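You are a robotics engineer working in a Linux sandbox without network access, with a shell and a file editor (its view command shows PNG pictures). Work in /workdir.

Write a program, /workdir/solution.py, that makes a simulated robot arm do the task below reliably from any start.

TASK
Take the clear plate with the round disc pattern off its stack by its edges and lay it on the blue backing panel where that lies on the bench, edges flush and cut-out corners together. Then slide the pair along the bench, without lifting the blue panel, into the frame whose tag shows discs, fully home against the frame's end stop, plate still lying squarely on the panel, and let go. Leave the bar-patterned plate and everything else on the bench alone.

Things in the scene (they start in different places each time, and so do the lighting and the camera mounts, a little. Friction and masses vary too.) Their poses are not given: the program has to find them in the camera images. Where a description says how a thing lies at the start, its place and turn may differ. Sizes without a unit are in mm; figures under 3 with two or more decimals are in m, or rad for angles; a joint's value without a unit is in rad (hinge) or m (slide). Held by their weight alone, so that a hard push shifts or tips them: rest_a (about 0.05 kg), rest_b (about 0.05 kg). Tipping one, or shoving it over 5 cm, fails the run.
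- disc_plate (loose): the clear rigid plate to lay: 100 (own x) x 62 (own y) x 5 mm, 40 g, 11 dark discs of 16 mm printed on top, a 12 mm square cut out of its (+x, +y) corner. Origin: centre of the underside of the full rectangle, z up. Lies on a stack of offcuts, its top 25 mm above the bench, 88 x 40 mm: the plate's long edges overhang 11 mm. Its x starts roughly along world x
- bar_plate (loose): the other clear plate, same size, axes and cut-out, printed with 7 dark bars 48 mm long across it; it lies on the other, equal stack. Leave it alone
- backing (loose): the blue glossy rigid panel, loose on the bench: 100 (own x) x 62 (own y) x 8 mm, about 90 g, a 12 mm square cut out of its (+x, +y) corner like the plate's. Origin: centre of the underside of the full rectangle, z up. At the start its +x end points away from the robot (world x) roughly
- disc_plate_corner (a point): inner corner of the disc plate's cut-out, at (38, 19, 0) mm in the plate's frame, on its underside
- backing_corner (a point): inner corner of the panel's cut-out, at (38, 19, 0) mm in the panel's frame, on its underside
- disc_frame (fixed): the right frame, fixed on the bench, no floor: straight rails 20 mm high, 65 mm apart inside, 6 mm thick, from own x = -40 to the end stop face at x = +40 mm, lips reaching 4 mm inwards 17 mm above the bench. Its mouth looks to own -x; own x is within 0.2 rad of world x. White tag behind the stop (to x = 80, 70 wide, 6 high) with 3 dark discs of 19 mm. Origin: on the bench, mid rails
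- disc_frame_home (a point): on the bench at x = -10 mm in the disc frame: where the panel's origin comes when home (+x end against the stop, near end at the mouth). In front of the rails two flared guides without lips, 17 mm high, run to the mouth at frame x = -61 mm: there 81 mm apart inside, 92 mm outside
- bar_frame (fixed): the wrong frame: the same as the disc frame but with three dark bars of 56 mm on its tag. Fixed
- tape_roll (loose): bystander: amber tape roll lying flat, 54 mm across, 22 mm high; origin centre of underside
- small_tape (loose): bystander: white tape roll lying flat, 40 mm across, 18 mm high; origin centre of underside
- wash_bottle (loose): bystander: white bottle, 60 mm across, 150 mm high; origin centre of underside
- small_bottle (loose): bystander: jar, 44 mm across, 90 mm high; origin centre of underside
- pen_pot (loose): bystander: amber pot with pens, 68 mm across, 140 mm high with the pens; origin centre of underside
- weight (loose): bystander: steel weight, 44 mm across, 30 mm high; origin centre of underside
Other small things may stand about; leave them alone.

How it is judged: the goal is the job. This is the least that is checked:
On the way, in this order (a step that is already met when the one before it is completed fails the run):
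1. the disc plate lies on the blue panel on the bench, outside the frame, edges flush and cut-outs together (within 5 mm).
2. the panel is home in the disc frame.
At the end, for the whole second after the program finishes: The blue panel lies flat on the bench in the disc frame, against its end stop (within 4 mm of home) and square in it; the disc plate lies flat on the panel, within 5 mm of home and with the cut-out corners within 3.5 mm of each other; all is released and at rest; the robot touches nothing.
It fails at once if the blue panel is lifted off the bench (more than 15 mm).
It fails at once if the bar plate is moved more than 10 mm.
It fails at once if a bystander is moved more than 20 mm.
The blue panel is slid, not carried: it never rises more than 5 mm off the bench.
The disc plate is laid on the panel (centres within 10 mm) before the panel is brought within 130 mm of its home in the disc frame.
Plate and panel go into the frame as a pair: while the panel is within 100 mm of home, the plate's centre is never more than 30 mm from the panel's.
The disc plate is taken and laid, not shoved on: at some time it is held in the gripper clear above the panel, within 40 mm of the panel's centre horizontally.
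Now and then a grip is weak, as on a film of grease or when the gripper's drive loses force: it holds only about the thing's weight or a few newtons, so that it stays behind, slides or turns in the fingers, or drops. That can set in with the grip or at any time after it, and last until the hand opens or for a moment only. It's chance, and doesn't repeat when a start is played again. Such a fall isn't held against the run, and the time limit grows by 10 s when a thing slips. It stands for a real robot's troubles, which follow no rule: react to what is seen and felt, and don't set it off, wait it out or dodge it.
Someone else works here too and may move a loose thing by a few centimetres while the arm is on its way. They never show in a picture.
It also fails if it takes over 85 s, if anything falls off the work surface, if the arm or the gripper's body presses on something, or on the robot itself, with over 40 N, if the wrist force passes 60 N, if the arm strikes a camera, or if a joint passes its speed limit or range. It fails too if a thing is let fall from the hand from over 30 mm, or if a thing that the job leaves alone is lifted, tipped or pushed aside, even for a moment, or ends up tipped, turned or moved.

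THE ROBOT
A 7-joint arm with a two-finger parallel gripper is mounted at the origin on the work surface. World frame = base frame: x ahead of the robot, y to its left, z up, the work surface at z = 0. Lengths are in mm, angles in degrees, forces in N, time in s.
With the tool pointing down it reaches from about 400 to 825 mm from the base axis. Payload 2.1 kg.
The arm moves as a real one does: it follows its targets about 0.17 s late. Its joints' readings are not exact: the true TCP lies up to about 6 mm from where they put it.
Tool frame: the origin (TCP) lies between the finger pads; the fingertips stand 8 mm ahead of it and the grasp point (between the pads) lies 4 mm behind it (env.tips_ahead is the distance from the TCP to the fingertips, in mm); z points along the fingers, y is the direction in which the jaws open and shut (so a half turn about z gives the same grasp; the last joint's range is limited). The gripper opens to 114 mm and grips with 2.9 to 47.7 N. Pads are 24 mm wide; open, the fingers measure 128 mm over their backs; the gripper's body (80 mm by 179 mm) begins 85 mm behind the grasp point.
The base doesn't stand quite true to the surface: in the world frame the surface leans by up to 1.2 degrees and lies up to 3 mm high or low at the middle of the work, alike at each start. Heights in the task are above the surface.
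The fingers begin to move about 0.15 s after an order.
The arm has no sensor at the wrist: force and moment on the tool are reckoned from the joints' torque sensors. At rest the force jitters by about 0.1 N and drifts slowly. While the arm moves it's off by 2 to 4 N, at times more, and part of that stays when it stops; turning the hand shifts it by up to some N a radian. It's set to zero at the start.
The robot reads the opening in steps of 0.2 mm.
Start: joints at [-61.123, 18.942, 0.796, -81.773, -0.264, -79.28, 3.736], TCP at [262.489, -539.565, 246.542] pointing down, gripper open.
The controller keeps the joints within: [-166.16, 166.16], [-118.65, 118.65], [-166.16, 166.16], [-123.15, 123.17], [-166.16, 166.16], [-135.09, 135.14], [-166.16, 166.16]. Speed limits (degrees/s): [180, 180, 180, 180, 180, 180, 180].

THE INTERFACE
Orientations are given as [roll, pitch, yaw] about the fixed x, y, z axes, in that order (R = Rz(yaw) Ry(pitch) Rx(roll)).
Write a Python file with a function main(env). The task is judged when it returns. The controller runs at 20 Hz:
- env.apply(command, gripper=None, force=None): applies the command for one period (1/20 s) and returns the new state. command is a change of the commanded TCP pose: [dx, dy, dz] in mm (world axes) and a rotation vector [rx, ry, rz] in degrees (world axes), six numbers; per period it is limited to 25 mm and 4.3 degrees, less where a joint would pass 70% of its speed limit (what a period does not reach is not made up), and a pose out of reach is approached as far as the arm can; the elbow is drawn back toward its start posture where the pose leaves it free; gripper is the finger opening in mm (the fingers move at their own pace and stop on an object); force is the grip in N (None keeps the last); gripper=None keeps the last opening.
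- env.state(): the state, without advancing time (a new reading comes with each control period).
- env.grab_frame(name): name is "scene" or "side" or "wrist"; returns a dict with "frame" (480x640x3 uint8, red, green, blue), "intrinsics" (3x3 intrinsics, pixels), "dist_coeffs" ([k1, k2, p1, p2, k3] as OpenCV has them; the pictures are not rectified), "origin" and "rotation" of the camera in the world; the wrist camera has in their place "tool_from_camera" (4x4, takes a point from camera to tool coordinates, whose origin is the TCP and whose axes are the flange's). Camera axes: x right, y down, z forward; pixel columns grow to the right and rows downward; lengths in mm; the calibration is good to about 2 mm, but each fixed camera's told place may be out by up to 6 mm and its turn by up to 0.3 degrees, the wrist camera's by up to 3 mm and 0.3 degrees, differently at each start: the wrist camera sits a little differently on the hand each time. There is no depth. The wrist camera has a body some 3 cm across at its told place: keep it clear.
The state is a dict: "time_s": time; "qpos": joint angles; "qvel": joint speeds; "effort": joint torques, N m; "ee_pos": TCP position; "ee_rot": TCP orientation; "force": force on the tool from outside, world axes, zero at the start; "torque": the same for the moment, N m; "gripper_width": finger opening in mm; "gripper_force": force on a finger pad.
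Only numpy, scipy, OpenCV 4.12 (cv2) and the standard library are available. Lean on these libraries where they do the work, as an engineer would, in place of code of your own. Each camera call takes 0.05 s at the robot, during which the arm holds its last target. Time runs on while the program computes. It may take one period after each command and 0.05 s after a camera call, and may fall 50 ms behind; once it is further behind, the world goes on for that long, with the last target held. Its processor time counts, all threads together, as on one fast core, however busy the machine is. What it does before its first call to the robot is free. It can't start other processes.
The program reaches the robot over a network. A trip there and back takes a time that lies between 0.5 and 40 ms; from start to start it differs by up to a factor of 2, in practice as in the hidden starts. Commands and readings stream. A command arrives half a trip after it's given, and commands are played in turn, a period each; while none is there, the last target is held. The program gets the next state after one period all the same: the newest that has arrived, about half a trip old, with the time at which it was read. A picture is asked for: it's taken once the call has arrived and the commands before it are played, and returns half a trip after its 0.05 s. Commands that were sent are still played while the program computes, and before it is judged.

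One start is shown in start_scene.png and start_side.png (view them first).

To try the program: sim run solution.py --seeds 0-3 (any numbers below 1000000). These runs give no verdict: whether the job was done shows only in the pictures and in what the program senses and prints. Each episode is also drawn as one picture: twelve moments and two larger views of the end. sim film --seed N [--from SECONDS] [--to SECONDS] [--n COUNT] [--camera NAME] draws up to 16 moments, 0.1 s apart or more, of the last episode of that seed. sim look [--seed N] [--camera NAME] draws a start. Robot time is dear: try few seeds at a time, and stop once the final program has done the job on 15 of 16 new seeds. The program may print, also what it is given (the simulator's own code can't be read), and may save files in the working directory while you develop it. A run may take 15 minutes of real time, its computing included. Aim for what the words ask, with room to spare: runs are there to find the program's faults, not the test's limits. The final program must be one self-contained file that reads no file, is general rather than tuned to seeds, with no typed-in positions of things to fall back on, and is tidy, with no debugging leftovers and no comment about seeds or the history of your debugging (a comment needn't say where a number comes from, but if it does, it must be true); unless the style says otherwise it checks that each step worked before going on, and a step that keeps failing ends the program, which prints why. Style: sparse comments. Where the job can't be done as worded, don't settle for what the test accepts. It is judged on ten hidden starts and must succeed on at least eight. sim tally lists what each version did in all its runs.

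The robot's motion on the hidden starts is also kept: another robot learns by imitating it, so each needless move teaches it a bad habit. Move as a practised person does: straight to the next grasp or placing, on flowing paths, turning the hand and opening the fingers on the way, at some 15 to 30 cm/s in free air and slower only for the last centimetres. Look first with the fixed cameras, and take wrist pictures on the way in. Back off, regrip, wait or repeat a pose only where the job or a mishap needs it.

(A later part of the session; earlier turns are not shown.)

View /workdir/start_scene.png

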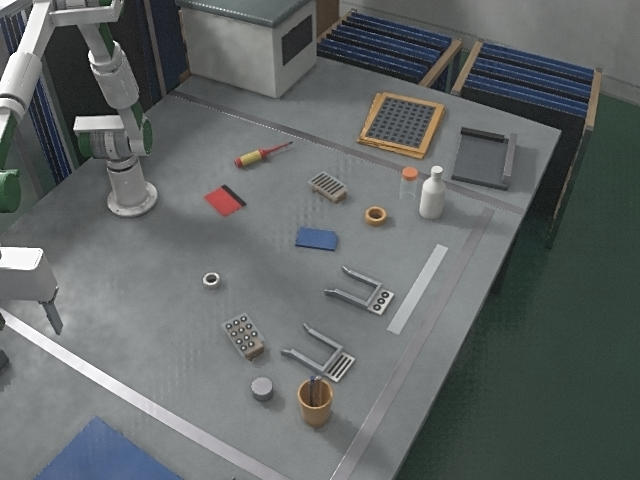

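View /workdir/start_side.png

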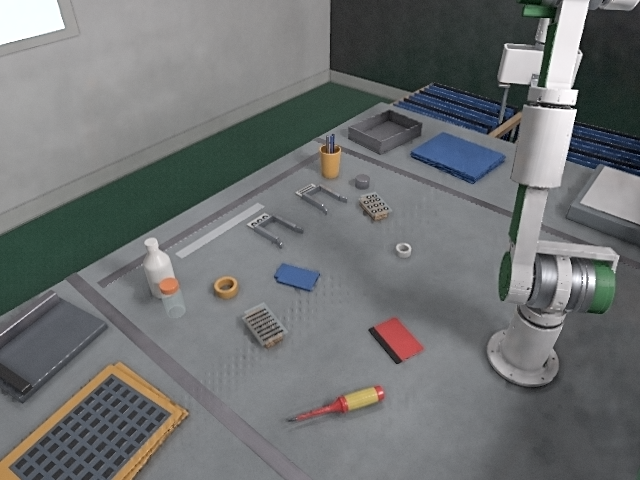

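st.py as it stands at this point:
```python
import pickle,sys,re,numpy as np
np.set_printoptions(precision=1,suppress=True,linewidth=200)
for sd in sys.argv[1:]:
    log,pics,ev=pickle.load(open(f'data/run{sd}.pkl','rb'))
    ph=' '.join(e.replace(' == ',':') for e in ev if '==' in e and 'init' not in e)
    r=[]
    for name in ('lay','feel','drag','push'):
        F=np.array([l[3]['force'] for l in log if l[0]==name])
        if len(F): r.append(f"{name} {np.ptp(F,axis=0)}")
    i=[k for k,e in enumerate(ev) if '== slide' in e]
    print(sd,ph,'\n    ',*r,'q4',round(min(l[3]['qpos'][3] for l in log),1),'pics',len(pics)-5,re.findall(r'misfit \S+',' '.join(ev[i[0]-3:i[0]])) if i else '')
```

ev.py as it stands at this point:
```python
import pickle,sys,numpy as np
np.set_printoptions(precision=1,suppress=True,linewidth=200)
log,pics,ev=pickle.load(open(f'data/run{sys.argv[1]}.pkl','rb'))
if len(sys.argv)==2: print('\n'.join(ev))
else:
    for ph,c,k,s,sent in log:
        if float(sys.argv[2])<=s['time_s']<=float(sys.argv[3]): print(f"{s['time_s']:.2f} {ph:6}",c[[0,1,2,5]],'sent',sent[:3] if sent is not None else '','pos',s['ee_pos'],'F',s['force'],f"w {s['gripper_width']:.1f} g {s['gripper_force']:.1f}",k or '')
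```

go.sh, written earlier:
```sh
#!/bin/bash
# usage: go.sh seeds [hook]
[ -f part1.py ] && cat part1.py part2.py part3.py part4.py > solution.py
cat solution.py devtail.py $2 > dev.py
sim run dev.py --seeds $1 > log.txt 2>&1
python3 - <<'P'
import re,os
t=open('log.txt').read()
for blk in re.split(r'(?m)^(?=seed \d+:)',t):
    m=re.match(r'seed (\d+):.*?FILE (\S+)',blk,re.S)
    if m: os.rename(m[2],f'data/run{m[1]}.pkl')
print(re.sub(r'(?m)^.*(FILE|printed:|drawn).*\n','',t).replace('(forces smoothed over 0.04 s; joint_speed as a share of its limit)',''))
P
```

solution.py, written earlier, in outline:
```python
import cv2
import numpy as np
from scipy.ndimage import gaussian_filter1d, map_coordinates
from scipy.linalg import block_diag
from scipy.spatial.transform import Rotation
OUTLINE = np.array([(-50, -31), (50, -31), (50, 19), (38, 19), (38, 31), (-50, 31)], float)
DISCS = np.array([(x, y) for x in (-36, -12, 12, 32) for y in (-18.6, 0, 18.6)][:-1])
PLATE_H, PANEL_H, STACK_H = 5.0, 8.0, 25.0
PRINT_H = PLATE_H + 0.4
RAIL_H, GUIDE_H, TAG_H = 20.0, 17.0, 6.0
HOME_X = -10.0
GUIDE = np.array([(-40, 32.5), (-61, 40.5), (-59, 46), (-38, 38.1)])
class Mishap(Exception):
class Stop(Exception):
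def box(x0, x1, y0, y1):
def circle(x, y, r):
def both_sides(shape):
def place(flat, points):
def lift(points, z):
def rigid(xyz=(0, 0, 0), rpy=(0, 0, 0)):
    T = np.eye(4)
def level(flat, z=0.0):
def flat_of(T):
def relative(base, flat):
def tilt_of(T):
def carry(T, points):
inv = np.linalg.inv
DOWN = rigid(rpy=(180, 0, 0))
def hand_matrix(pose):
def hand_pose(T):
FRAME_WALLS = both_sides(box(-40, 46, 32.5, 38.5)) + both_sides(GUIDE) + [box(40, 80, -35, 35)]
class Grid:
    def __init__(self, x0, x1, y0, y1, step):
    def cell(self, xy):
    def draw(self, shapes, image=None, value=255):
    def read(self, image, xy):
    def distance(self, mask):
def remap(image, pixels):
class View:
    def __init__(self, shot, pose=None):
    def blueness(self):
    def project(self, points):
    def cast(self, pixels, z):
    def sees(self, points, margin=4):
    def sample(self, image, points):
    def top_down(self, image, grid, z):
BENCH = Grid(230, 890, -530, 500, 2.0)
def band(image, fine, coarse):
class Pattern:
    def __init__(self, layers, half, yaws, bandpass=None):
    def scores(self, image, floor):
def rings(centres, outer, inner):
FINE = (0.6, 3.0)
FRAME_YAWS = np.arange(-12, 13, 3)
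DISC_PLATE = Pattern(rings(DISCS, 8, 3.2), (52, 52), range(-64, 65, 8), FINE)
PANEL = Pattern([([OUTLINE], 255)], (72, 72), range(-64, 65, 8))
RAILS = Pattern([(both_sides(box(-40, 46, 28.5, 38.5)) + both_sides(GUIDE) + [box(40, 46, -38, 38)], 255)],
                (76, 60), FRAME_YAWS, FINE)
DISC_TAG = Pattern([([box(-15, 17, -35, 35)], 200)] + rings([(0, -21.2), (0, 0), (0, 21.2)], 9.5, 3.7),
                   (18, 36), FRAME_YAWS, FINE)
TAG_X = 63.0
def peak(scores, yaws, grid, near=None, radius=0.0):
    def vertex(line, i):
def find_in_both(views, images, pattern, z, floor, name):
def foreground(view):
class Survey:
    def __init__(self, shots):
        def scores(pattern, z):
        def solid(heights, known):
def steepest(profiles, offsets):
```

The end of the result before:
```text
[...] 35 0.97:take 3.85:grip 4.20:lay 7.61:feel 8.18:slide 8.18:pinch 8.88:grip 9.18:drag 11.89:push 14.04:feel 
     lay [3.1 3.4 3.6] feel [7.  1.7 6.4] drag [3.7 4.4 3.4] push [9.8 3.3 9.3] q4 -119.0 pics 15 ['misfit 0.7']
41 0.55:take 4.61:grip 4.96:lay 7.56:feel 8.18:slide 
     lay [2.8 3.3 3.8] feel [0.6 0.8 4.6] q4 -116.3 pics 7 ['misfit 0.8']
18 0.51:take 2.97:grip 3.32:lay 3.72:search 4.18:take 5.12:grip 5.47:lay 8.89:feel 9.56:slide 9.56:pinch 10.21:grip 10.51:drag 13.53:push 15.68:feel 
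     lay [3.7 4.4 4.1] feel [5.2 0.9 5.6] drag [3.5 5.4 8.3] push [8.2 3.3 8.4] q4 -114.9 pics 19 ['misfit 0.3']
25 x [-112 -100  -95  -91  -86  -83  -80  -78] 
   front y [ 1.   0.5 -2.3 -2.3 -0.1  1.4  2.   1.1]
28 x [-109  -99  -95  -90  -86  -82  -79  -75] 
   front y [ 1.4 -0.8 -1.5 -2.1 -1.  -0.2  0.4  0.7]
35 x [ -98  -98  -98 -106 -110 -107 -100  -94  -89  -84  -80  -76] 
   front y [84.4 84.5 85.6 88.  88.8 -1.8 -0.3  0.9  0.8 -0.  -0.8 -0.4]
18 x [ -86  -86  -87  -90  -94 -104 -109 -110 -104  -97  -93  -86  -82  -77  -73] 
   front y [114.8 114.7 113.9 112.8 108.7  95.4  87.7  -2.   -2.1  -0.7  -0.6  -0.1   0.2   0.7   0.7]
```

```bash
cd /workdir; cat > t6.py <<'E'
from solution import *
import pickle,sys,re
out=[]
for sd in sys.argv[1:]:
    if sd[0]=='s':
        d=pickle.load(open(f'data/start{sd[1:]}.pkl','rb')); sh=[d['scene'],d['side']]
    else: sh=[p[1] for p in pickle.load(open(f'data/run{sd}.pkl','rb'))[1][:2]]
    S=Survey(sh); v=View(sh[0]); G=Grid(250,800,-520,420,1.0); o=v.top_down(v.rgb,G,10.)[...,::-1].copy(); m=BENCH.read(S.gap,G.xy)<=0; o[m]=o[m]//2+np.uint8([0,0,120]); o[BENCH.read(S.tall_gap,G.xy)<=0]=(0,255,255)
    for x in FRAME_WALLS+[OUTLINE+(-110,0)]: cv2.polylines(o,[np.int32(G.cell(place(S.frame,x)))],True,(0,255,0))
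    m=np.argwhere(S.clutter); P=place(relative(S.frame,(0,0,0)),BENCH.xy[m[:,0],m[:,1]]); P=P[(abs(P[:,1])<45)&(P[:,0]<-70)&(P[:,0]>-220)]; print(sd,S.frame.round(),P[:,0].max().round() if len(P) else '',(P[:,1].min().round(),P[:,1].max().round()) if len(P) else '')
    out.append(o[::-1])
cv2.imwrite('m.png',np.hstack(out))
E
python3 t6.py s6 19 41 35
```

View /workdir/m.png

```text
s6 [ 526. -180.    7.] -125.0 (np.float64(-3.0), np.float64(45.0))
19 [ 566. -203.    7.] -118.0 (np.float64(-42.0), np.float64(45.0))
41 [ 566. -190.   10.] -86.0 (np.float64(-45.0), np.float64(-16.0))
35 [554.   4.   8.]
```

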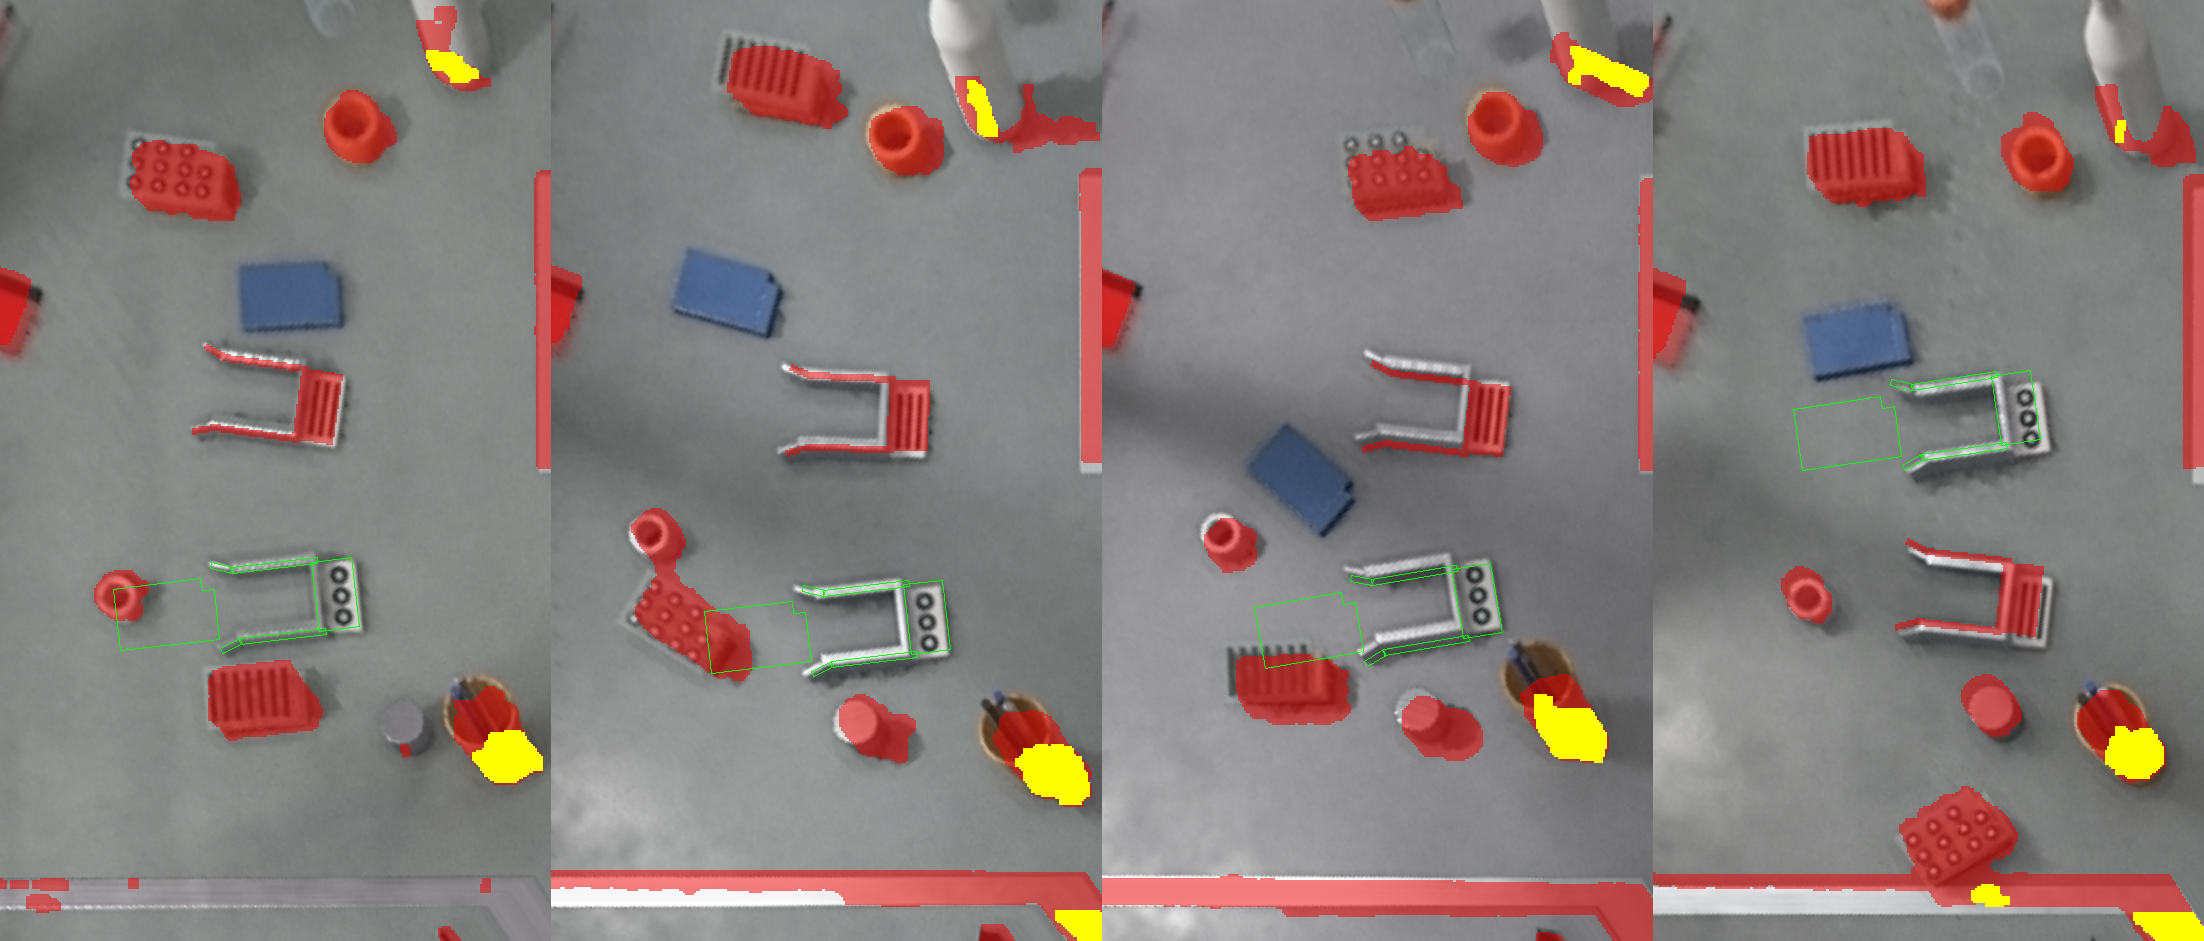

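```bash
cd /workdir; ls; cat > hook_drop.py <<'E'
def DEVHOOK(E,env):
    ap=E.apply; st={'n':0}
    def apply(c,**k):
        j=E.job
        if E.phase==PH and st['n']==0 and TRIG(j): st['n']=1; print('INJECT at',round(env.state()['time_s'],2))
        if 0<st['n']<=7:
            if st['n']==1: k=dict(gripper=67.)
            if st['n']==7: k=dict(gripper=48.)
            st['n']+=1
        return ap(c,**k)
    E.apply=apply
E
mk(){ (cat hook_drop.py; echo "PH='$1'"; echo "TRIG=lambda j: $2") > hook_tmp.py; }
mk lay "np.linalg.norm(j.arm.pose[:2]-j.panel[:2])<220"; ./go.sh 10 hook_tmp.py
mk lay "np.linalg.norm(j.arm.pose[:2]-j.panel[:2])<100"; ./go.sh 9 hook_tmp.py
mk lay "np.linalg.norm(j.arm.pose[:2]-j.panel[:2])<170"; ./go.sh 4 hook_tmp.py
mk drag "relative(j.frame,j.arm.pose[FLAT])[0]>-230"; ./go.sh 12 hook_tmp.py
python3 st.py 10 9 4 12
```

```text
common.py
data
dev.py
devtail.py
ev.py
fit.py
gate.py
go.sh
hook_touch.py
lat.py
log.txt
m.png
o_scene.png
o_side.png
part1.py
part2.py
part3.py
part4.py
pics
probe0.py
probe1.py
pv.py
solution.py
st.py
start_scene.png
start_side.png
t1.py
t2.py
t3.py
t4.py
t5.py
t6.py
vis.py
w0.png
w12.png
seed 10: ran (20.57 s, 0.32 s of it while the program computed)
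  peaks : {'wrist_N': 8.34, 'joint_speed': 0.24}
    INJECT at 6.21
    6.7 s: the plate slipped in the fingers
    done: the pair is home in the disc frame
    END t=19.1 panel [-9.2  1.1  1.2] plate [-9.7  0.6  0.5] offs [array([  0. , -13.8,   0. ]), array([ -1.9, -14.2,  -0. ])] mount [ 0.8  2.3 -1.8]
    tall room 132.0 take ['sp (4, 0) ', 'sp (6, 0) ']
1 run

seed 9: ran (17.31 s, 0.53 s of it while the program computed)
  peaks : {'wrist_N': 8.31, 'joint_speed': 0.22}; upsets: ['backing was moved 22 mm at 4.5 s']
    INJECT at 4.9
    5.2 s: the plate slipped in the fingers
    done: the pair is home in the disc frame
    END t=15.8 panel [-9.6  0.7  0.1] plate [-9.7  0.5 -0.4] offs [array([ -1.5, -16.8,  -0. ]), array([-19., -30.,  -0.])] mount [-1.1 -1.2  0.9]
    tall room 155.0 feel ['sp (0, 0) ', 'sp (0, 0) ']
1 run

seed 4: ran (21.43 s, 0.42 s of it while the program computed)
  peaks : {'wrist_N': 7.93, 'joint_speed': 0.38}
    5.3 s: the fingers lost their hold
    INJECT at 8.33
    8.6 s: the plate slipped in the fingers
    done: the pair is home in the disc frame
    END t=19.9 panel [-9.2  1.5  0.6] plate [-9.5  1.5  0.1] offs [array([ 8.7, -5.3, -0. ]), array([ 4.9, -7.1, -0. ])] mount [-1.6  0.2 -2.2]
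    tall room 48.0 take ['sp (0, 0) ', 'sp (0, 0) ', 'sp (0, 0) ']
1 run

seed 12: ran (17.87 s, 0.51 s of it while the program computed)
  peaks : {'wrist_N': 9.41, 'joint_speed': 0.25}
    INJECT at 8.26
    8.7 s: the pair slipped in the fingers
    done: the pair is home in the disc frame
    END t=16.4 panel [-9.8 -0.5  0.2] plate [-10.1  -0.7  -0.5] offs [array([-8.2, -2.4,  0. ]), array([-5.8, -4.1, -0. ])] mount [-1.7  0.6  1.6]
    tall room 103.0 push ['sp (8, 0) ']
1 run

10 0.51:take 4.81:grip 5.16:lay 6.73:search 7.20:take 8.67:grip 9.02:lay 10.97:feel 11.58:slide 11.58:pinch 12.28:grip 12.58:drag 15.51:push 17.71:feel 
     lay [2.7 4.2 5.8] feel [5.  2.  5.3] drag [3.8 4.9 7.3] push [8.4 2.6 7.6] q4 -118.5 pics 21 ['misfit 0.3']
9 0.58:take 2.98:grip 3.33:lay 5.21:search 5.67:take 7.08:grip 7.43:lay 8.73:feel 9.30:slide 9.30:pinch 9.95:grip 10.25:drag 12.20:push 14.35:feel 
     lay [ 3.4  3.1 10.5] feel [6.9 2.1 7.1] drag [4.3 2.1 7.6] push [8.6 2.2 8.4] q4 -117.4 pics 21 ['misfit 1.3']
4 0.48:take 4.53:grip 4.88:lay 5.28:search 5.75:take 6.68:grip 7.03:lay 8.64:search 9.06:take 10.25:grip 10.60:lay 12.38:feel 12.94:slide 12.94:pinch 13.59:grip 13.89:drag 16.33:push 18.48:feel 
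     lay [5.5 3.6 7.5] feel [7.5 1.8 6. ] drag [5.9 3.3 7.6] push [8.7 3.1 6.9] q4 -113.9 pics 25 ['misfit 0.4']
12 0.56:take 3.24:grip 3.59:lay 6.08:feel 6.45:slide 6.50:pinch 7.10:grip 7.40:drag 8.73:search 9.15:slide 9.15:pinch 10.60:grip 10.95:drag 12.75:push 14.90:feel 
     lay [4.4 3.  5. ] feel [9.2 2.2 5.4] drag [ 9.2  4.3 11.3] push [9.2 2.2 8.9] q4 -120.5 pics 20 ['misfit 1.9']
```

```bash
cd /workdir; python3 ev.py 9 | sed -n 7,30p; python3 ev.py 4 | sed -n 14,34p; python3 ev.py 12 | grep -A22 -m1 "== drag"; python3 - <<'E'
import pickle,numpy as np,cv2
I=[]
for sd,t0 in ((10,6.6),(9,5.1),(4,8.5),(12,8.6)):
    P=[p for p in pickle.load(open(f'data/run{sd}.pkl','rb'))[1] if p[0]=='wrist' and p[3]['time_s']>t0]
    r=[]
    for p in (P[0],P[1],P[4]):
        o=p[1]['frame'][...,::-1].copy(); cv2.putText(o,f"{sd} {p[3]['time_s']:.2f} {p[4]}",(5,20),0,.7,(0,255,255),2); r.append(o)
    I.append(np.hstack(r))
cv2.imwrite('m.png',cv2.resize(np.vstack(I),None,fx=.75,fy=.75))
E
```

View /workdir/m.png

```bash
cd /workdir; cat part4.py
```

```text
2.83   look True [ 359.7 -333.7   21.7    0.     0.     5.3] hand [ 360.7 -332.7   43.1   -0.    -0.     5.6]
2.98 == grip
3.33 == lay
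4.90   look True [ 445.3 -156.6   51.2    0.1   -0.2   -1.4] hand [ 444.2 -157.1   59.4   -0.    -0.2   -1.3]
4.90   see_panel True [468.2 -77.5  -4.4] z -3.3 misfit 84.0 inframe [-189.2   19.2  -13.4]
5.21   look True [ 468.1 -100.9   15.6   -0.4   -0.3   -4.4] hand [466.7 -99.2  59.7  -0.   -0.3  -3.7]
5.21 == search
5.67   look True [ 468.1 -106.9    5.     0.4    0.1   -2.9] hand [468.4 -80.5  56.1  -0.   -0.1  -4.3]
5.67   see_panel True [465.6 -80.1  -4.5] z -4.6 misfit 28.1 inframe [-192.2   17.   -13.5]
5.67   see_frame False 
5.67 == take
5.67   choose_grasp (0, 0) 
5.94   look False 
6.15   look True [ 468.2 -107.1    5.2   -0.2    0.1   -2.9] hand [466.6 -80.8  59.    0.    0.2  -4.1]
6.47   look True [ 468.  -107.7    4.6   -0.     0.3   -2.9] hand [ 468.2 -102.8   64.3   -0.1   -0.2   -3.3]
6.78   look True [ 468.1 -107.     3.8   -0.1    0.2   -2.9] hand [ 472.  -105.7   46.     0.    -0.4   -2.8]
7.08 == grip
7.43 == lay
7.54   look True [ 468.5 -103.4    5.    -0.1    0.2   -3.5] hand [ 468.  -103.9   13.5    0.1    0.1   -3.1]
7.54   see_panel True [465.  -83.7  -4.3] z -3.8 misfit 20.6 inframe [-193.4   13.5  -13.3]
7.86   look True [ 463.  -106.6   11.4   -0.1    0.8   -3. ] hand [ 462.7 -107.1   19.9    0.1    0.8   -2.6]
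7.86   see_panel True [465.2 -85.   -4.2] z -2.1 misfit 22.5 inframe [-193.4   12.2  -13.3]
8.18   look True [ 467.1 -102.7   43.9   -0.2    0.1   -3.4] hand [ 466.7 -103.1   52.6   -0.    -0.1   -3.1]
8.18   see_panel True [464.9 -83.7  -4. ] z -4.1 misfit 40.0 inframe [-193.4   13.6  -13. ]
6.02   look True [569.  226.2  21.9   0.1   0.5 -26.8] hand [568.7 230.5  55.8   0.1   0.  -26.4]
6.33   look True [569.1 226.4  21.7   0.2   0.6 -26.8] hand [570.2 225.3  55.7   0.1  -0.1 -27.1]
6.68 == grip
7.03 == lay
8.64   look True [550.7  23.   11.1   0.2   0.1   8.5] hand [550.6  22.7  59.   -0.   -0.2   8.2]
8.64 == search
9.06   look True [550.4  18.1  -3.   -0.3   0.7   9. ] hand [545.9 -15.4  58.3   0.   -0.3  14.7]
9.06   see_panel True [533.3 -74.6  22.3] z -3.1 misfit 100.5 inframe [-135.9  101.7   22. ]
9.06   see_frame False 
9.06 == take
9.06   choose_grasp (0, 0) 
9.32   look True [550.7  18.6  -3.   -0.4   0.7   9. ] hand [544.3 -20.   58.2  -0.1  -0.2  14.1]
9.63   look True [551.   19.1  -2.9   0.1   0.6   8.9] hand [545.4   9.2  55.2   0.1   0.3  10.3]
9.95   look True [550.6  18.5  -3.5  -0.    0.4   8.9] hand [552.9  19.2  38.1  -0.   -0.2   8.8]
10.25 == grip
10.60 == lay
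10.72   look True [551.   16.3  -2.6   0.1   0.4   8.8] hand [551.   16.    6.3  -0.2  -0.1   8.8]
10.72   see_panel True [533.5 -75.4  22.5] z -4.8 misfit 99.8 inframe [-135.8  100.9   22.3]
11.03   look True [544.8  21.4   1.8   0.7   1.3   9. ] hand [545.   21.   10.8   0.4   0.8   9. ]
11.03   see_panel False 
11.34   look True [550.3  15.1  38.5   0.3   0.4  10.1] hand [550.3  14.7  47.5   0.1  -0.1  10.1]
7.40 == drag
7.96   look True [426.5  74.4   5.   -0.    0.4  28.5] hand [418.5  69.7  10.    0.    8.6  28.5]
7.96   see_frame False 
8.42   look True [487.1 109.3   5.6  -0.2   0.3  12.9] hand [478.1 106.9  10.5  -0.1   8.5  12.9]
8.42   see_frame False 
8.73   look True [518.1 134.1   5.3   0.1   0.3  11.1] hand [524.7 134.9   8.5  -0.1   8.1   1.3]
8.73 == search
9.15   look True [538.  146.8   5.8  -0.1   0.2   6. ] hand [547.8 148.2   9.4  -0.1   8.   -4.3]
9.15   see_panel True [538.5 146.4   6.4] z -3.5 misfit 1.4 inframe [-159.1  -20.8   16.2]
9.15   see_frame False 
9.15 == slide
9.15 == pinch
9.41   look True [538.  146.8   6.   -0.1   0.1   6. ] hand [548.2 148.3  10.2  -0.1   8.1  -4.3]
9.41   see_panel True [538.5 146.4   6.3] z -3.3 misfit 1.3 inframe [-159.1  -20.7   16.1]
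9.41   see_frame False 
9.72   look True [537.9 146.7   6.3  -0.1   0.3   6. ] hand [548.7 148.2  34.7  -0.1   7.9  -4.2]
9.72   see_panel True [538.1 146.2   6.3] z -3.6 misfit 1.8 inframe [-159.5  -21.    16.1]
9.72   see_frame False 
10.04   look True [537.5 146.7   5.3   0.    0.3   6.1] hand [538.6 147.7  50.2   0.1   3.2   1.6]
10.04   see_panel True [538.1 146.1   6.5] z -4.0 misfit 1.2 inframe [-159.5  -21.1   16.3]
10.04   see_frame False 
10.35   look True [538.  146.4   5.5   0.2   0.5   5.9] hand [529.  147.7  37.3   0.1   0.2   6.4]
10.35   see_panel True [538.7 145.9   6.3] z -3.5 misfit 1.1 inframe [-158.8  -21.2   16.1]
```

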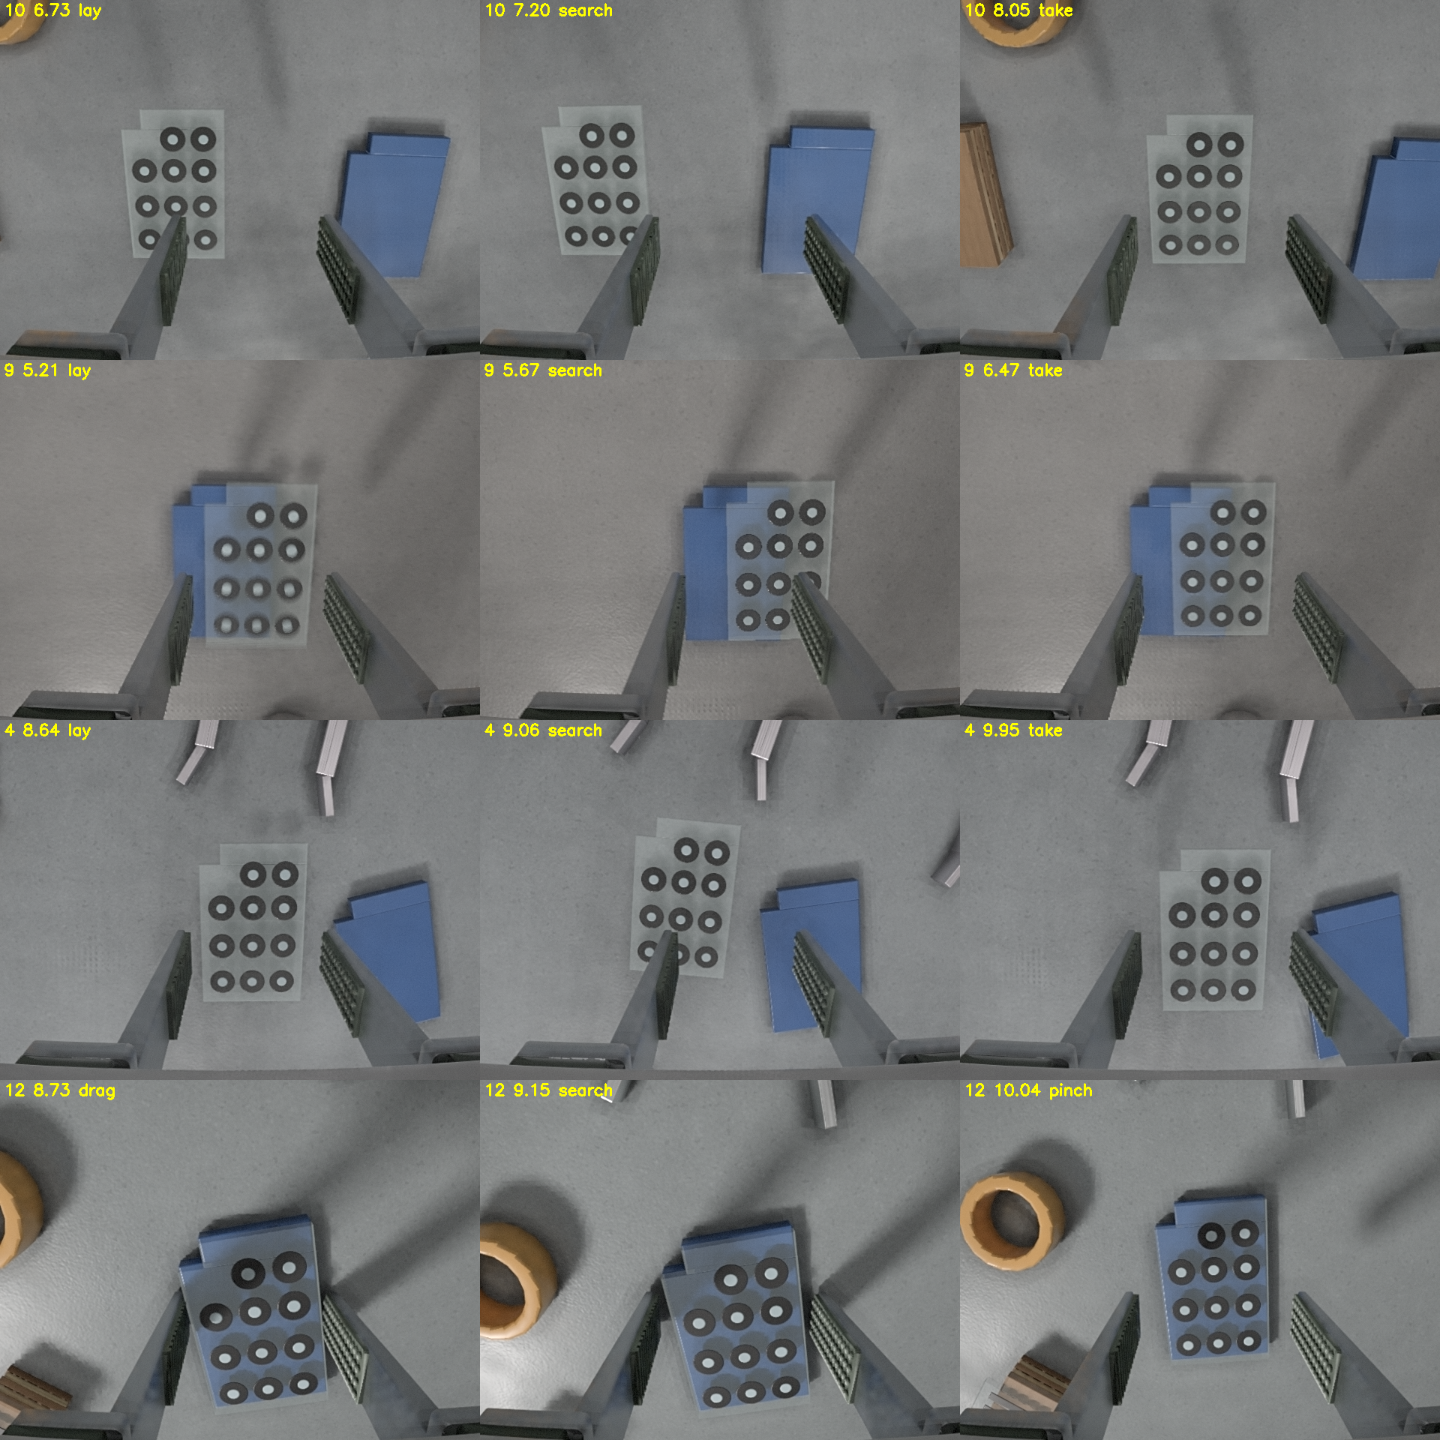

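```text


# ---------------------------------------------------------------- the arm

PERIOD = 0.05
START = (262.489, -539.565, 246.542)  # the commanded TCP at the start, to which commands add up
WRIST, SHOULDER, FOLDED = 300.0, 230.0, 447.0  # TCP to wrist, shoulder height, least shoulder-to-wrist span
UP = np.array([0, 0, 1.0, 0, 0, 0])
FLAT = [0, 1, 5]


def wrist_span(poses):
    poses = np.atleast_2d(poses)
    axis = Rotation.from_euler("xyz", poses[:, 3:], degrees=True).apply((0, 0, 1))
    return np.linalg.norm(poses[:, :3] + WRIST * axis - (0, 0, SHOULDER), axis=1)


def glide(u, ramp=0.5):
    """Progress of a move that speeds up and slows down smoothly, each over the share `ramp` of its time."""
    def covered(s):
        w = np.minimum(s, ramp)
        return (w - ramp / np.pi * np.sin(np.pi * w / ramp)) / 2 + s - w
    return np.where(u < 0.5, covered(u), 1 - ramp - covered(1 - u)) / (1 - ramp)


class Stroke:
    """One smooth piece of motion; strokes that overlap in time add up to a flowing path."""

    def __init__(self, start, duration, shape):
        self.start, self.duration, self.shape = start, duration, shape

    @property
    def end(self):
        return self.start + self.duration

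    def at(self, t):
        return self.shape(min(max((t - self.start) / self.duration, 0.0), 1.0))


class Arm:
    def __init__(self, env):
        self.env = env
        self.state = env.state()
        self.sent = np.r_[START, 0, 0, self.pose[5]]
        self.base = self.sent.copy()
        self.strokes = []
        self.clock = 0.0
        self.ticked = self.state["time_s"]
        self.order = {}
        self.trim = np.zeros(6)
        self.pace = 1.0
        self.moving = False

    @property
    def pose(self):
        return hand_pose(rigid(self.state["ee_pos"], self.state["ee_rot"]))

    @property
    def force(self):
        return np.array(self.state["force"], float)

    @property
    def width(self):
        return self.state["gripper_width"]

    @property
    def goal(self):
        return self.base + sum(s.shape(1.0) for s in self.strokes)

    @property
    def remaining(self):
        return max([s.end - self.clock for s in self.strokes], default=0.0)

    def fingers(self, opening, force=None):
        self.order = {"gripper": opening, "force": force}

    def add(self, duration, shape, delay=0.0):
        self.strokes.append(Stroke(self.clock + max(delay, 0.0), duration, shape))
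        return self.strokes[-1]

    def move(self, change, duration, delay=0.0, ramp=0.5):
        change = np.array(change, float)
        return self.add(duration, lambda u: change * glide(u, ramp), delay)

    def travel(self, goal, speed, delay=0.0):
        """A straight move, bowed outwards where it would pass too near the base."""
        start = self.goal
        change = goal - start
        cruise = max(np.linalg.norm(change[:3]) / speed, np.abs(change[3:]).max() / 55)
        ramp = np.clip(np.sqrt(0.55 * cruise), 0.15, 0.55)
        duration = max(cruise, ramp) + ramp
        middle = (start + goal)[:2]
        outward = np.r_[middle / np.linalg.norm(middle), 0, 0, 0, 0]
        s = np.linspace(0, 1, 15)[:, None]
        least = min(FOLDED + 6, wrist_span([start, goal]).min() - 2)
        bow = next((b for b in range(0, 200, 5)
                    if wrist_span(start + s * change + 4 * s * (1 - s) * b * outward).min() > least), 200)

        def shape(u):
            s = glide(u, ramp / duration)
            return s * change + 4 * s * (1 - s) * bow * outward
        return self.add(duration, shape, delay)

    def drop(self, stroke):
        self.base = self.base + stroke.at(self.clock)
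        self.strokes = [s for s in self.strokes if s is not stroke]

    def halt(self, where=None):
        self.base = self.sent.copy() if where is None else where
        self.strokes, self.trim, self.pace = [], np.zeros(6), 1.0

    def tick(self):
        """Send one period's command. Time lost to pictures is made up, so the motion keeps its pace."""
        now = self.env.state()["time_s"]
        self.clock += self.pace * (np.clip(now - self.ticked, PERIOD, 0.12) if self.moving else PERIOD)
        self.ticked = now
        for stroke in [s for s in self.strokes if s.end <= self.clock]:
            self.drop(stroke)
        self.moving = any(s.start < self.clock for s in self.strokes)
        change = self.base + self.trim + sum(s.at(self.clock) for s in self.strokes) - self.sent
        target = self.sent + change / max(1, np.linalg.norm(change[:3]) / 24, np.linalg.norm(change[3:]) / 4)
        turn = Rotation.from_euler("xyz", target[3:], degrees=True) * \
            Rotation.from_euler("xyz", self.sent[3:], degrees=True).inv()
        self.state = self.env.apply(np.r_[(target - self.sent)[:3], turn.as_rotvec(degrees=True)], **self.order)
        self.sent, self.order = target, {}

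    def until(self, done, timeout):
        end = self.clock + timeout
        while not done() and self.clock < end:
            self.tick()
        return done()

    def finish(self, settle=0.0):
        self.until(lambda: False, self.remaining + settle)

    def shoot(self):
        """A wrist picture and the hand's pose at the moment it was taken."""
        self.state = self.env.state()
        before, t0 = self.pose, self.state["time_s"]
        shot = self.env.grab_frame("wrist")
        self.state = self.env.state()
        share = np.clip(1 - 0.052 / max(self.state["time_s"] - t0, 1e-3), 0, 1)
        return shot, hand_matrix(before + share * (self.pose - before))


# ---------------------------------------------------------------- the job

WIDTH = 62.0
OPEN, AJAR, PUSHING = 76.0, 70.0, 40.0
HOLD_N, PINCH_N, PRESS_N = 20.0, 12.0, 1.5
PAD = 12.0
CARRY_H = 50.0
TIPS_OVER_UNDERSIDE, TIPS_OVER_BENCH = 0.9, 3.8
CORNER = np.array([(38.0, 19.0)])
BODY = lift(edge_samples(sides(box(-40, 40, -90, 90)), 12.0)[0], -89.0)  # the gripper body's lower rim


class Job:
    def __init__(self, env):
        self.tips = env.tips_ahead
        opening = env.state()["gripper_width"]
        shots = [env.grab_frame(name) for name in ("scene", "side", "wrist")]
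        self.survey = Survey(shots[:2])
        error = mount_error(shots[2], opening, self.tips)
        self.mount = None if error is None else rigid(error)
        self.arm = Arm(env)
        self.offsets = {}  # from the fixed cameras' coordinates to the arm's, by the thing that showed it
        self.bench = 0.0
        self.plate = level(self.survey.plate, STACK_H)
        self.panel = self.survey.panel
        self.frame_seen = None
        self.in_hand = None
        self.looked = -1.0

    # ---- knowledge

    def likely_offsets(self):
        """Plate and panel agree on the offset unless one has been moved; then the likelier comes first."""
        found = list(self.offsets.values())
        if len(found) == 2 and np.linalg.norm(found[0] - found[1]) < 8:
            return [np.mean(found, 0)]
        return [o for o in found if np.linalg.norm(o) < 25] or [np.zeros(3)]

    @property
    def offset(self):
        return self.likely_offsets()[0]

    @property
    def frame(self):
        return self.survey.frame + self.offset if self.frame_seen is None else self.frame_seen

    def look(self, plate_z):
        """Take a wrist picture and find the plate in it."""
        shot, self.hand = self.arm.shoot()
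        self.looked = self.arm.clock
        if self.mount is None and self.arm.width > OPEN - 1:
            error = mount_error(shot, self.arm.width, self.tips)
            self.mount = None if error is None else rigid(error)
        mount = np.eye(4) if self.mount is None else self.mount
        self.view = View(shot, self.hand @ mount @ np.array(shot["tool_from_camera"], float))
        self.plate_seen = find_plate(self.view, plate_z + PLATE_H)
        if self.plate_seen is None:
            return False
        flat = tilt_of(self.plate_seen) < 2.5
        self.plate = level(flat_of(self.plate_seen), self.plate_seen[2, 3]) if flat else self.plate_seen
        return True

    def see_panel(self):
        found = find_panel(self.view, self.panel, self.bench, self.plate_seen, self.frame)
        if found is not None:
            self.panel, self.bench = found
        return found is not None

    def see_frame(self):
        first = self.frame_seen is None
        for guess in [self.survey.frame + o for o in self.likely_offsets()] if first else [self.frame_seen]:
            found = find_frame(self.view, guess, self.bench, 11 if first else 3)
            if found is not None:
                self.frame_seen = found
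                return True
        return False

    def due(self, interval):
        return self.arm.clock - self.looked >= interval

    def misfit(self):
        """How far the plate is from lying flush on the panel."""
        ends = np.vstack([CORNER, -CORNER])
        apart = carry(self.plate, lift(ends, 0.0)) - lift(place(self.panel, ends), self.bench + PANEL_H)
        return max(np.linalg.norm(apart[:, :2], axis=1).max(), np.abs(apart[:, 2]).max())

    def between_rails(self):
        x, y, yaw = relative(self.frame, self.panel)
        return RELEASE_X - 7 < x < 0 and abs(y) < 8 and abs(yaw) < 10

    def at_edges(self, thing, height, pitch, along=0.0):
        """The hand pose astride a thing, with the fingertips' lowest corner `height` above its underside."""
        p = np.radians(pitch)
        return hand_pose(thing @ rigid((along, 0, height + self.tips * np.cos(p) + PAD * abs(np.sin(p))),
                                       (0, pitch, 0)) @ DOWN)

    def tip_corners(self, hand, opening):
        return carry(hand, lift(np.vstack(both_sides(box(-PAD, PAD, opening / 2, opening / 2 + 7))), self.tips))

    def lean_for(self, things):
        """The least forward lean of the hand that lets the arm reach in to all of these."""
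        for pitch in range(0, 21, 2):
            if wrist_span([self.at_edges(T, 1.0, pitch) for T in things]).min() > FOLDED:
                return pitch
        raise Stop("the work lies too near the robot's base")

    # ---- motions

    def come_down(self, aim, sight, hover, speed, check=lambda: None):
        """Fly to aim() and sink onto it in one move, steering by the pictures that sight() takes on the way in."""
        arm = self.arm
        if np.linalg.norm((aim() - arm.goal)[:2]) < 8 and np.abs(aim() - arm.goal)[3:].max() < 8:
            hover = np.clip((arm.goal - aim())[2], 10, hover)
        top = aim() + hover * UP
        rise = top[2] - arm.goal[2]
        if rise > 8:
            arm.move(rise * UP, 0.3 + rise / 130)
        flight = arm.travel(top, speed, 0.22 + rise / 400 if rise > 8 else 0.0)
        sink_time = 0.4 + hover / 100
        sink = arm.move(-hover * UP, sink_time, flight.end - arm.clock - 0.42 * sink_time)
        seen, misses, calm = False, 0, arm.force
        while arm.remaining > 0:
            if not seen:
                sink.start = max(sink.start, arm.clock + 0.13)
            arm.tick()
            check()
            if arm.clock < sink.start:
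                calm += 0.4 * (arm.force - calm)
            elif arm.force[2] - calm[2] > 8:
                arm.halt(arm.pose + UP)
                raise Mishap("the hand met something on its way down")
            if np.linalg.norm((arm.pose - top)[:2]) > 100 or not self.due(0.3 if seen else 0.2) or arm.remaining < 0.1:
                continue
            if not sight():
                misses += not seen and arm.clock > flight.end
                if misses > 2:
                    raise Mishap("the wrist camera does not show what the hand is going to")
                continue
            seen = True
            change = aim() - arm.goal
            size = np.linalg.norm(change[:2]) + np.abs(change[3:]).max()
            if size > 6 and arm.clock > sink.start:
                arm.drop(sink)
                sink = arm.move(-hover * UP, sink_time, 0.0)
                change = aim() - arm.goal
                sink.start += 0.3
            fix = arm.move(change, np.clip(arm.remaining, 0.15, 0.3 + size / 110))
            if size > 6:
                sink.start = max(sink.start, fix.end - 0.42 * sink_time)

    def feel(self, direction, speed, limit, newtons):
        """Creep on from the present move until something resists; stop there."""
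        arm = self.arm
        arm.move(limit * np.r_[direction, 0, 0, 0], limit / speed, ramp=0.05)
        calm = arm.force @ direction
        touched = arm.until(lambda: calm - arm.force @ direction > newtons, arm.remaining + 0.2)
        ahead = (arm.sent - arm.pose)[:3] @ direction
        arm.halt(arm.sent - ahead * np.r_[direction, 0, 0, 0])
        return touched

    def grip(self, newtons, what):
        arm = self.arm
        arm.fingers(WIDTH - 14, newtons)
        arm.tick()
        arm.until(lambda: arm.width < WIDTH - 4 or (arm.width < WIDTH + 1.5 and
                                                    arm.state["gripper_force"] > 0.6 * newtons), 0.9)
        if abs(arm.width - WIDTH) > 3:
            raise Mishap(f"the fingers did not close on {what}")

    def let_go(self, opening):
        self.arm.fingers(opening)
        self.arm.tick()

    def check_held(self):
        if self.arm.width < WIDTH - 4:
            raise Mishap("the fingers lost their hold")

    # ---- steps

    def plate_grasp(self, pitch, along):
        pose = self.at_edges(self.plate, TIPS_OVER_UNDERSIDE, pitch, along)
        lowest = self.tip_corners(hand_matrix(pose), OPEN)[:, 2].min()
        return pose + max(self.bench + 0.8 - lowest, 0) * UP

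    def choose_grasp(self):
        """Lean and place along the plate that are within reach and keep the gripper off other things."""
        offset = self.offset
        nearer = level(self.panel * np.r_[[1 - 20 / np.linalg.norm(self.panel[:2])] * 2, 1], PANEL_H)
        least = self.lean_for([self.plate, nearer])
        fallen = self.plate[2, 3] < self.bench + STACK_H - 10 or tilt_of(self.plate) > 1
        low = [place(self.frame - offset, wall) for wall in FRAME_WALLS]
        if self.plate[2, 3] < self.bench + PANEL_H - 1:
            low.append(place(self.panel - offset, OUTLINE))
        low = np.minimum(self.survey.gap, BENCH.distance(BENCH.draw(low))) if fallen else None

        def merit(grasp):
            pitch, along = grasp
            hand = hand_matrix(self.plate_grasp(pitch, along))
            span = wrist_span([self.at_edges(T, 1.0, pitch, along) for T in (self.plate, nearer)]).min()
            room = min(BENCH.read(self.survey.tall_gap, carry(hand, BODY)[:, :2] - offset[:2]).min(), 25)
            if fallen:
                room += 3 * min(BENCH.read(low, self.tip_corners(hand, OPEN)[:, :2] - offset[:2]).min(), 5)
            return room - 0.2 * (abs(pitch - least) + abs(along)) - 2 * max(FOLDED - span, 0)

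        pitches = [least] + [p for p in (-16, -8, 8, 16) if p > least or least == 0]
        return max(((p, a) for p in pitches for a in (0, -12, 12, -24, 24)), key=merit)

    def take(self):
        arm = self.arm
        pitch, along = self.choose_grasp()

        def aim():
            return self.plate_grasp(max(pitch, self.lean_for([self.plate]) or pitch), along)

        arm.fingers(OPEN)
        self.come_down(aim, lambda: self.look(self.plate[2, 3]), 50, 290)
        if "plate" not in self.offsets:
            self.offsets["plate"] = (flat_of(self.plate) - self.survey.plate) * (1, 1, 0)
            self.panel = self.survey.panel + self.offset
            self.bench = self.plate[2, 3] - STACK_H
        self.grip(HOLD_N, "the plate")
        self.in_hand = inv(hand_matrix(aim())) @ self.plate

    def lay(self):
        arm = self.arm
        gripped = self.in_hand.copy()

        def aim():
            pose = hand_pose(level(self.panel, self.bench + PANEL_H + 2.4) @ inv(self.in_hand))
            return pose * (1, 1, 1, 0, 1, 1)

        def sight():
            if self.look((hand_matrix(arm.pose) @ self.in_hand)[2, 3]):
                self.in_hand = inv(self.hand) @ self.plate_seen
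                slip = inv(gripped) @ self.in_hand
                if np.linalg.norm(slip[:3, 3]) > 25 or tilt_of(slip) > 30:
                    raise Mishap("the plate slipped in the fingers")
                if tilt_of(slip) < 2:
                    self.in_hand = gripped @ level(flat_of(slip), slip[2, 3])
            return self.see_panel()

        near = np.linalg.norm(self.plate[:2, 3] - self.panel[:2]) < 25 and tilt_of(self.plate) < 5
        self.come_down(aim, sight, 10 if near else CARRY_H - PANEL_H, 250, self.check_held)
        self.offsets.setdefault("panel", (self.panel - self.survey.panel) * (1, 1, 0))
        if not self.feel(-UP[:3], 9, 7, 2.5):
            self.check_held()
            raise Mishap("the plate did not come to rest on the panel")

    def inspect(self):
        """Find plate and panel from where the hand is."""
        if not (self.look(self.bench + PANEL_H) and self.see_panel()):
            return False
        if self.misfit() < 4:
            self.bench = self.plate[2, 3] - PANEL_H  # the print gives the better height
        self.see_frame()
        return True

    def plan(self):
        surveyed = np.r_[self.survey.frame[:2], self.frame[2]]
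        return plan_slide(relative(self.frame, self.panel), surveyed, self.survey.gap)

    def pinch(self, pitch):
        """Take plate and panel together by their sides, low down."""
        arm = self.arm

        def aim():
            return self.at_edges(level(self.panel, self.bench), TIPS_OVER_BENCH - 0.08 * pitch, pitch, PINCH_AT)

        x, y, yaw = relative(self.panel, arm.sent[FLAT])
        if abs(x) < 45 and abs(y) < 3.5 and abs(yaw) < 5 and arm.sent[2] < aim()[2] + 20:
            arm.until(lambda: arm.width > WIDTH + 1, 0.6)
            arm.travel(aim(), 80)
            arm.finish()
        else:
            arm.fingers(OPEN)
            self.come_down(aim, self.inspect, 40, 200)
        self.grip(PINCH_N, "the pair")

    def drag(self, path, room, rest):
        """Draw the pinched pair along the path, pressing it lightly to the bench; False if it catches in the mouth."""
        arm = self.arm
        held = np.array([-PINCH_AT, 0, 0])

        def hand_at(pair, held):
            return flat_of(level(self.frame) @ level(pair) @ inv(level(held)))

        def spread(flat):
            return np.array([flat[0], flat[1], 0, 0, 0, flat[2]])

        poses = np.array([hand_at(p, held) for p in path])
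        poses += (arm.sent[FLAT] - poses[0]) * np.linspace(1, 0, len(poses))[:, None]
        times, poses = pace(poses, np.clip(6 * room + 16, 42, 170))
        arm.add(times[-1], lambda u: spread([np.interp(u * times[-1], times, c) for c in (poses - poses[0]).T]))
        calm, self.looked = arm.force[:2], arm.clock
        in_line = path[~path[:, 1:].any(1), 0].min()
        press, waited, was = PRESS_N, 0, (0.0, 0.0)
        while arm.remaining > 0:
            arm.tick()
            self.check_held()
            arm.base[2] += np.clip(0.025 * (arm.force[2] - rest - press), -0.1, 0.3)
            x, y, yaw = relative(self.frame, flat_of(level(arm.pose[FLAT]) @ level(held)))
            entering = x > RAIL_X - 10 and abs(y) < 8
            if np.linalg.norm(arm.force[:2] - calm) > (7 if entering else 10):
                arm.halt(arm.pose)
                if entering:
                    return False
                raise Mishap("the pair met something on the bench")
            calm = calm + (0.02 if entering else 0.1) * (arm.force[:2] - calm)

            # The base joint sticks when it reverses, so in the mouth the wrist steers the front between the rails.
            off = y + PINCH_AT * np.radians(yaw)
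            drift, was = (off - was[0]) / max(arm.state["time_s"] - was[1], PERIOD), (off, arm.state["time_s"])
            if x > in_line - 3 and abs(y) < 8:
                steer = np.clip(-np.degrees((off + 0.1 * drift) / (50 - PINCH_AT)), -2.5, 2.5)
                arm.trim += 0.6 * (spread([*(-0.7 * off * level(self.frame)[:2, 1]), steer]) - arm.trim)
            askew = RAIL_X - 12 < x < RAIL_X - 3 and abs(y + 50 * np.radians(yaw)) > 1.2 and waited < 12
            waited += askew
            arm.pace += 0.5 * ((0.15 if askew else 1.0) - arm.pace)

            keen = self.frame_seen is None and x > -165 and abs(y) < 110 or arm.state["gripper_force"] < PINCH_N / 2
            if self.due(0.27 if keen else 0.45) and arm.remaining > 0.3 and self.look(self.bench + PANEL_H):
                self.bench, self.panel = self.plate[2, 3] - PANEL_H, flat_of(self.plate)
                now = relative(flat_of(self.hand), self.panel)
                if abs(now[0] + PINCH_AT) > 6 or abs(now[2]) > 4:
                    raise Mishap("the pair slipped in the fingers")
                if self.tip_corners(self.hand, WIDTH)[:, 2].min() < self.bench + 2.2:
                    press = 0.2
                if self.see_frame():
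                    held = now
                    arm.move(spread(hand_at(path[-1], held) - arm.goal[FLAT]), 0.25)
        arm.halt()
        self.panel = flat_of(level(self.frame) @ level(path[-1]))
        return True

    def slide(self):
        arm = self.arm
        path, room = self.plan()
        self.pinch(self.lean_for([level(self.frame, self.bench) @ level(p) @ rigid((PINCH_AT, 0, 0)) for p in path[::3]]))
        rest = arm.force[2]
        for _ in range(3):
            if self.drag(path, room, rest):
                return
            arm.finish(0.2)
            if not self.inspect():
                break
            path, room = self.plan()
        raise Mishap("the pair keeps catching in the frame's mouth")

    def push(self):
        """Push on the near end of the pair with both fingers until it meets the end stop."""
        arm = self.arm
        clear = min(relative(self.frame, p)[0] for p in (self.panel, flat_of(self.plate))) - 50 - PAD

        def hand_at(x):
            spot = level(self.frame, self.bench) @ rigid((x, 0, 0))
            pitch = self.lean_for([spot])
            return self.at_edges(spot, TIPS_OVER_BENCH - 0.08 * pitch, pitch)

        def depth(pose):
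            return relative(self.frame, pose[FLAT])[0]

        start = hand_at(clear - 4)
        _, y, yaw = relative(self.frame, arm.sent[FLAT])
        if arm.sent[2] < start[2] + 8 and abs(y) < 4 and abs(yaw) < 4:
            arm.move((start[2] - arm.goal[2]) * UP, 0.2, 0.05)
            arm.until(lambda: arm.width > WIDTH + 1 or depth(arm.pose) < clear, 0.6)
            arm.travel(start, 170)
            arm.until(lambda: depth(arm.sent) < clear, arm.remaining)
            arm.fingers(PUSHING)
            arm.until(lambda: arm.width < OPEN - 3 and arm.remaining <= 0, 1.0)
        else:
            arm.fingers(PUSHING)
            self.come_down(lambda: start, lambda: True, 30, 200)

        forward = level(self.frame)[:3, 0]
        arm.travel(hand_at(HOME_X - 50 - PAD - 0.5), 100)
        calm = arm.force
        while arm.remaining > 0.11:
            arm.tick()
            felt = arm.force - calm
            arm.base[2] += 0.05 * max(felt[2] - 4, 0)
            if felt @ forward < -14:
                arm.halt(arm.pose)
                break
        else:
            self.feel(forward, 12, 9, 4)
        self.panel = flat_of(level(self.frame) @ rigid((depth(arm.pose) + PAD + 50, 0, 0)))
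        arm.move(np.r_[-8 * forward, 0, 0, 0], 0.35)
        arm.move(55 * UP, 0.7, 0.12)
        arm.finish()

    def search(self):
        """After a mishap: set down what is held, let go, and find plate and panel again."""
        arm = self.arm
        arm.halt()
        holding = abs(arm.width - WIDTH) < 4 and arm.state["gripper_force"] > 1
        height = arm.pose[2] - self.tips - self.bench
        if holding and height > STACK_H + 4:
            self.feel(-UP[:3], 25, height - 2, 3.5)
        self.let_go(OPEN)
        arm.finish(0.3)
        if self.inspect():
            return
        for spot in (arm.goal[:2], self.plate[:2, 3]):
            if self.plate_seen is not None:
                return
            rise = arm.move((self.bench + 150 - arm.goal[2]) * UP, 1.0)
            arm.travel(np.r_[spot, arm.goal[2], 0, 0, arm.goal[5]], 200, rise.duration / 2)
            arm.finish(0.2)
            self.inspect()
        if self.plate_seen is None:
            raise Stop("the disc plate is nowhere to be seen")

    def home(self):
        panel, plate = (relative(self.frame, p) - (HOME_X, 0, 0) for p in (self.panel, flat_of(self.plate)))
        return np.linalg.norm(panel[:2]) < 2.8 and np.linalg.norm(plate[:2]) < 3.5 and self.misfit() < 3

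    def step(self):
        """Do the next thing that the state of the work calls for."""
        if self.between_rails():
            if self.misfit() > 28:
                raise Stop("the panel is in the frame without the plate on it")
            self.push()
        elif self.misfit() < 4:
            self.slide()
            self.let_go(OPEN)
        else:
            self.take()
            self.lay()
            self.let_go(AJAR)
        if not self.inspect():
            raise Mishap("plate and panel were not both to be seen")

    def run(self):
        mishaps = 0
        for _ in range(14):
            try:
                self.step()
            except Mishap as mishap:
                mishaps += 1
                print(f"{self.arm.state['time_s']:.1f} s: {mishap}")
                if mishaps > 6:
                    raise Stop(f"it keeps going wrong: {mishap}")
                self.search()
            if self.home():
                return
        raise Stop("the pair does not come to lie flush and home")


def main(env):
    try:
        Job(env).run()
        print("done: the pair is home in the disc frame")
    except Stop as stop:
        print(f"stopped: {stop}")
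```

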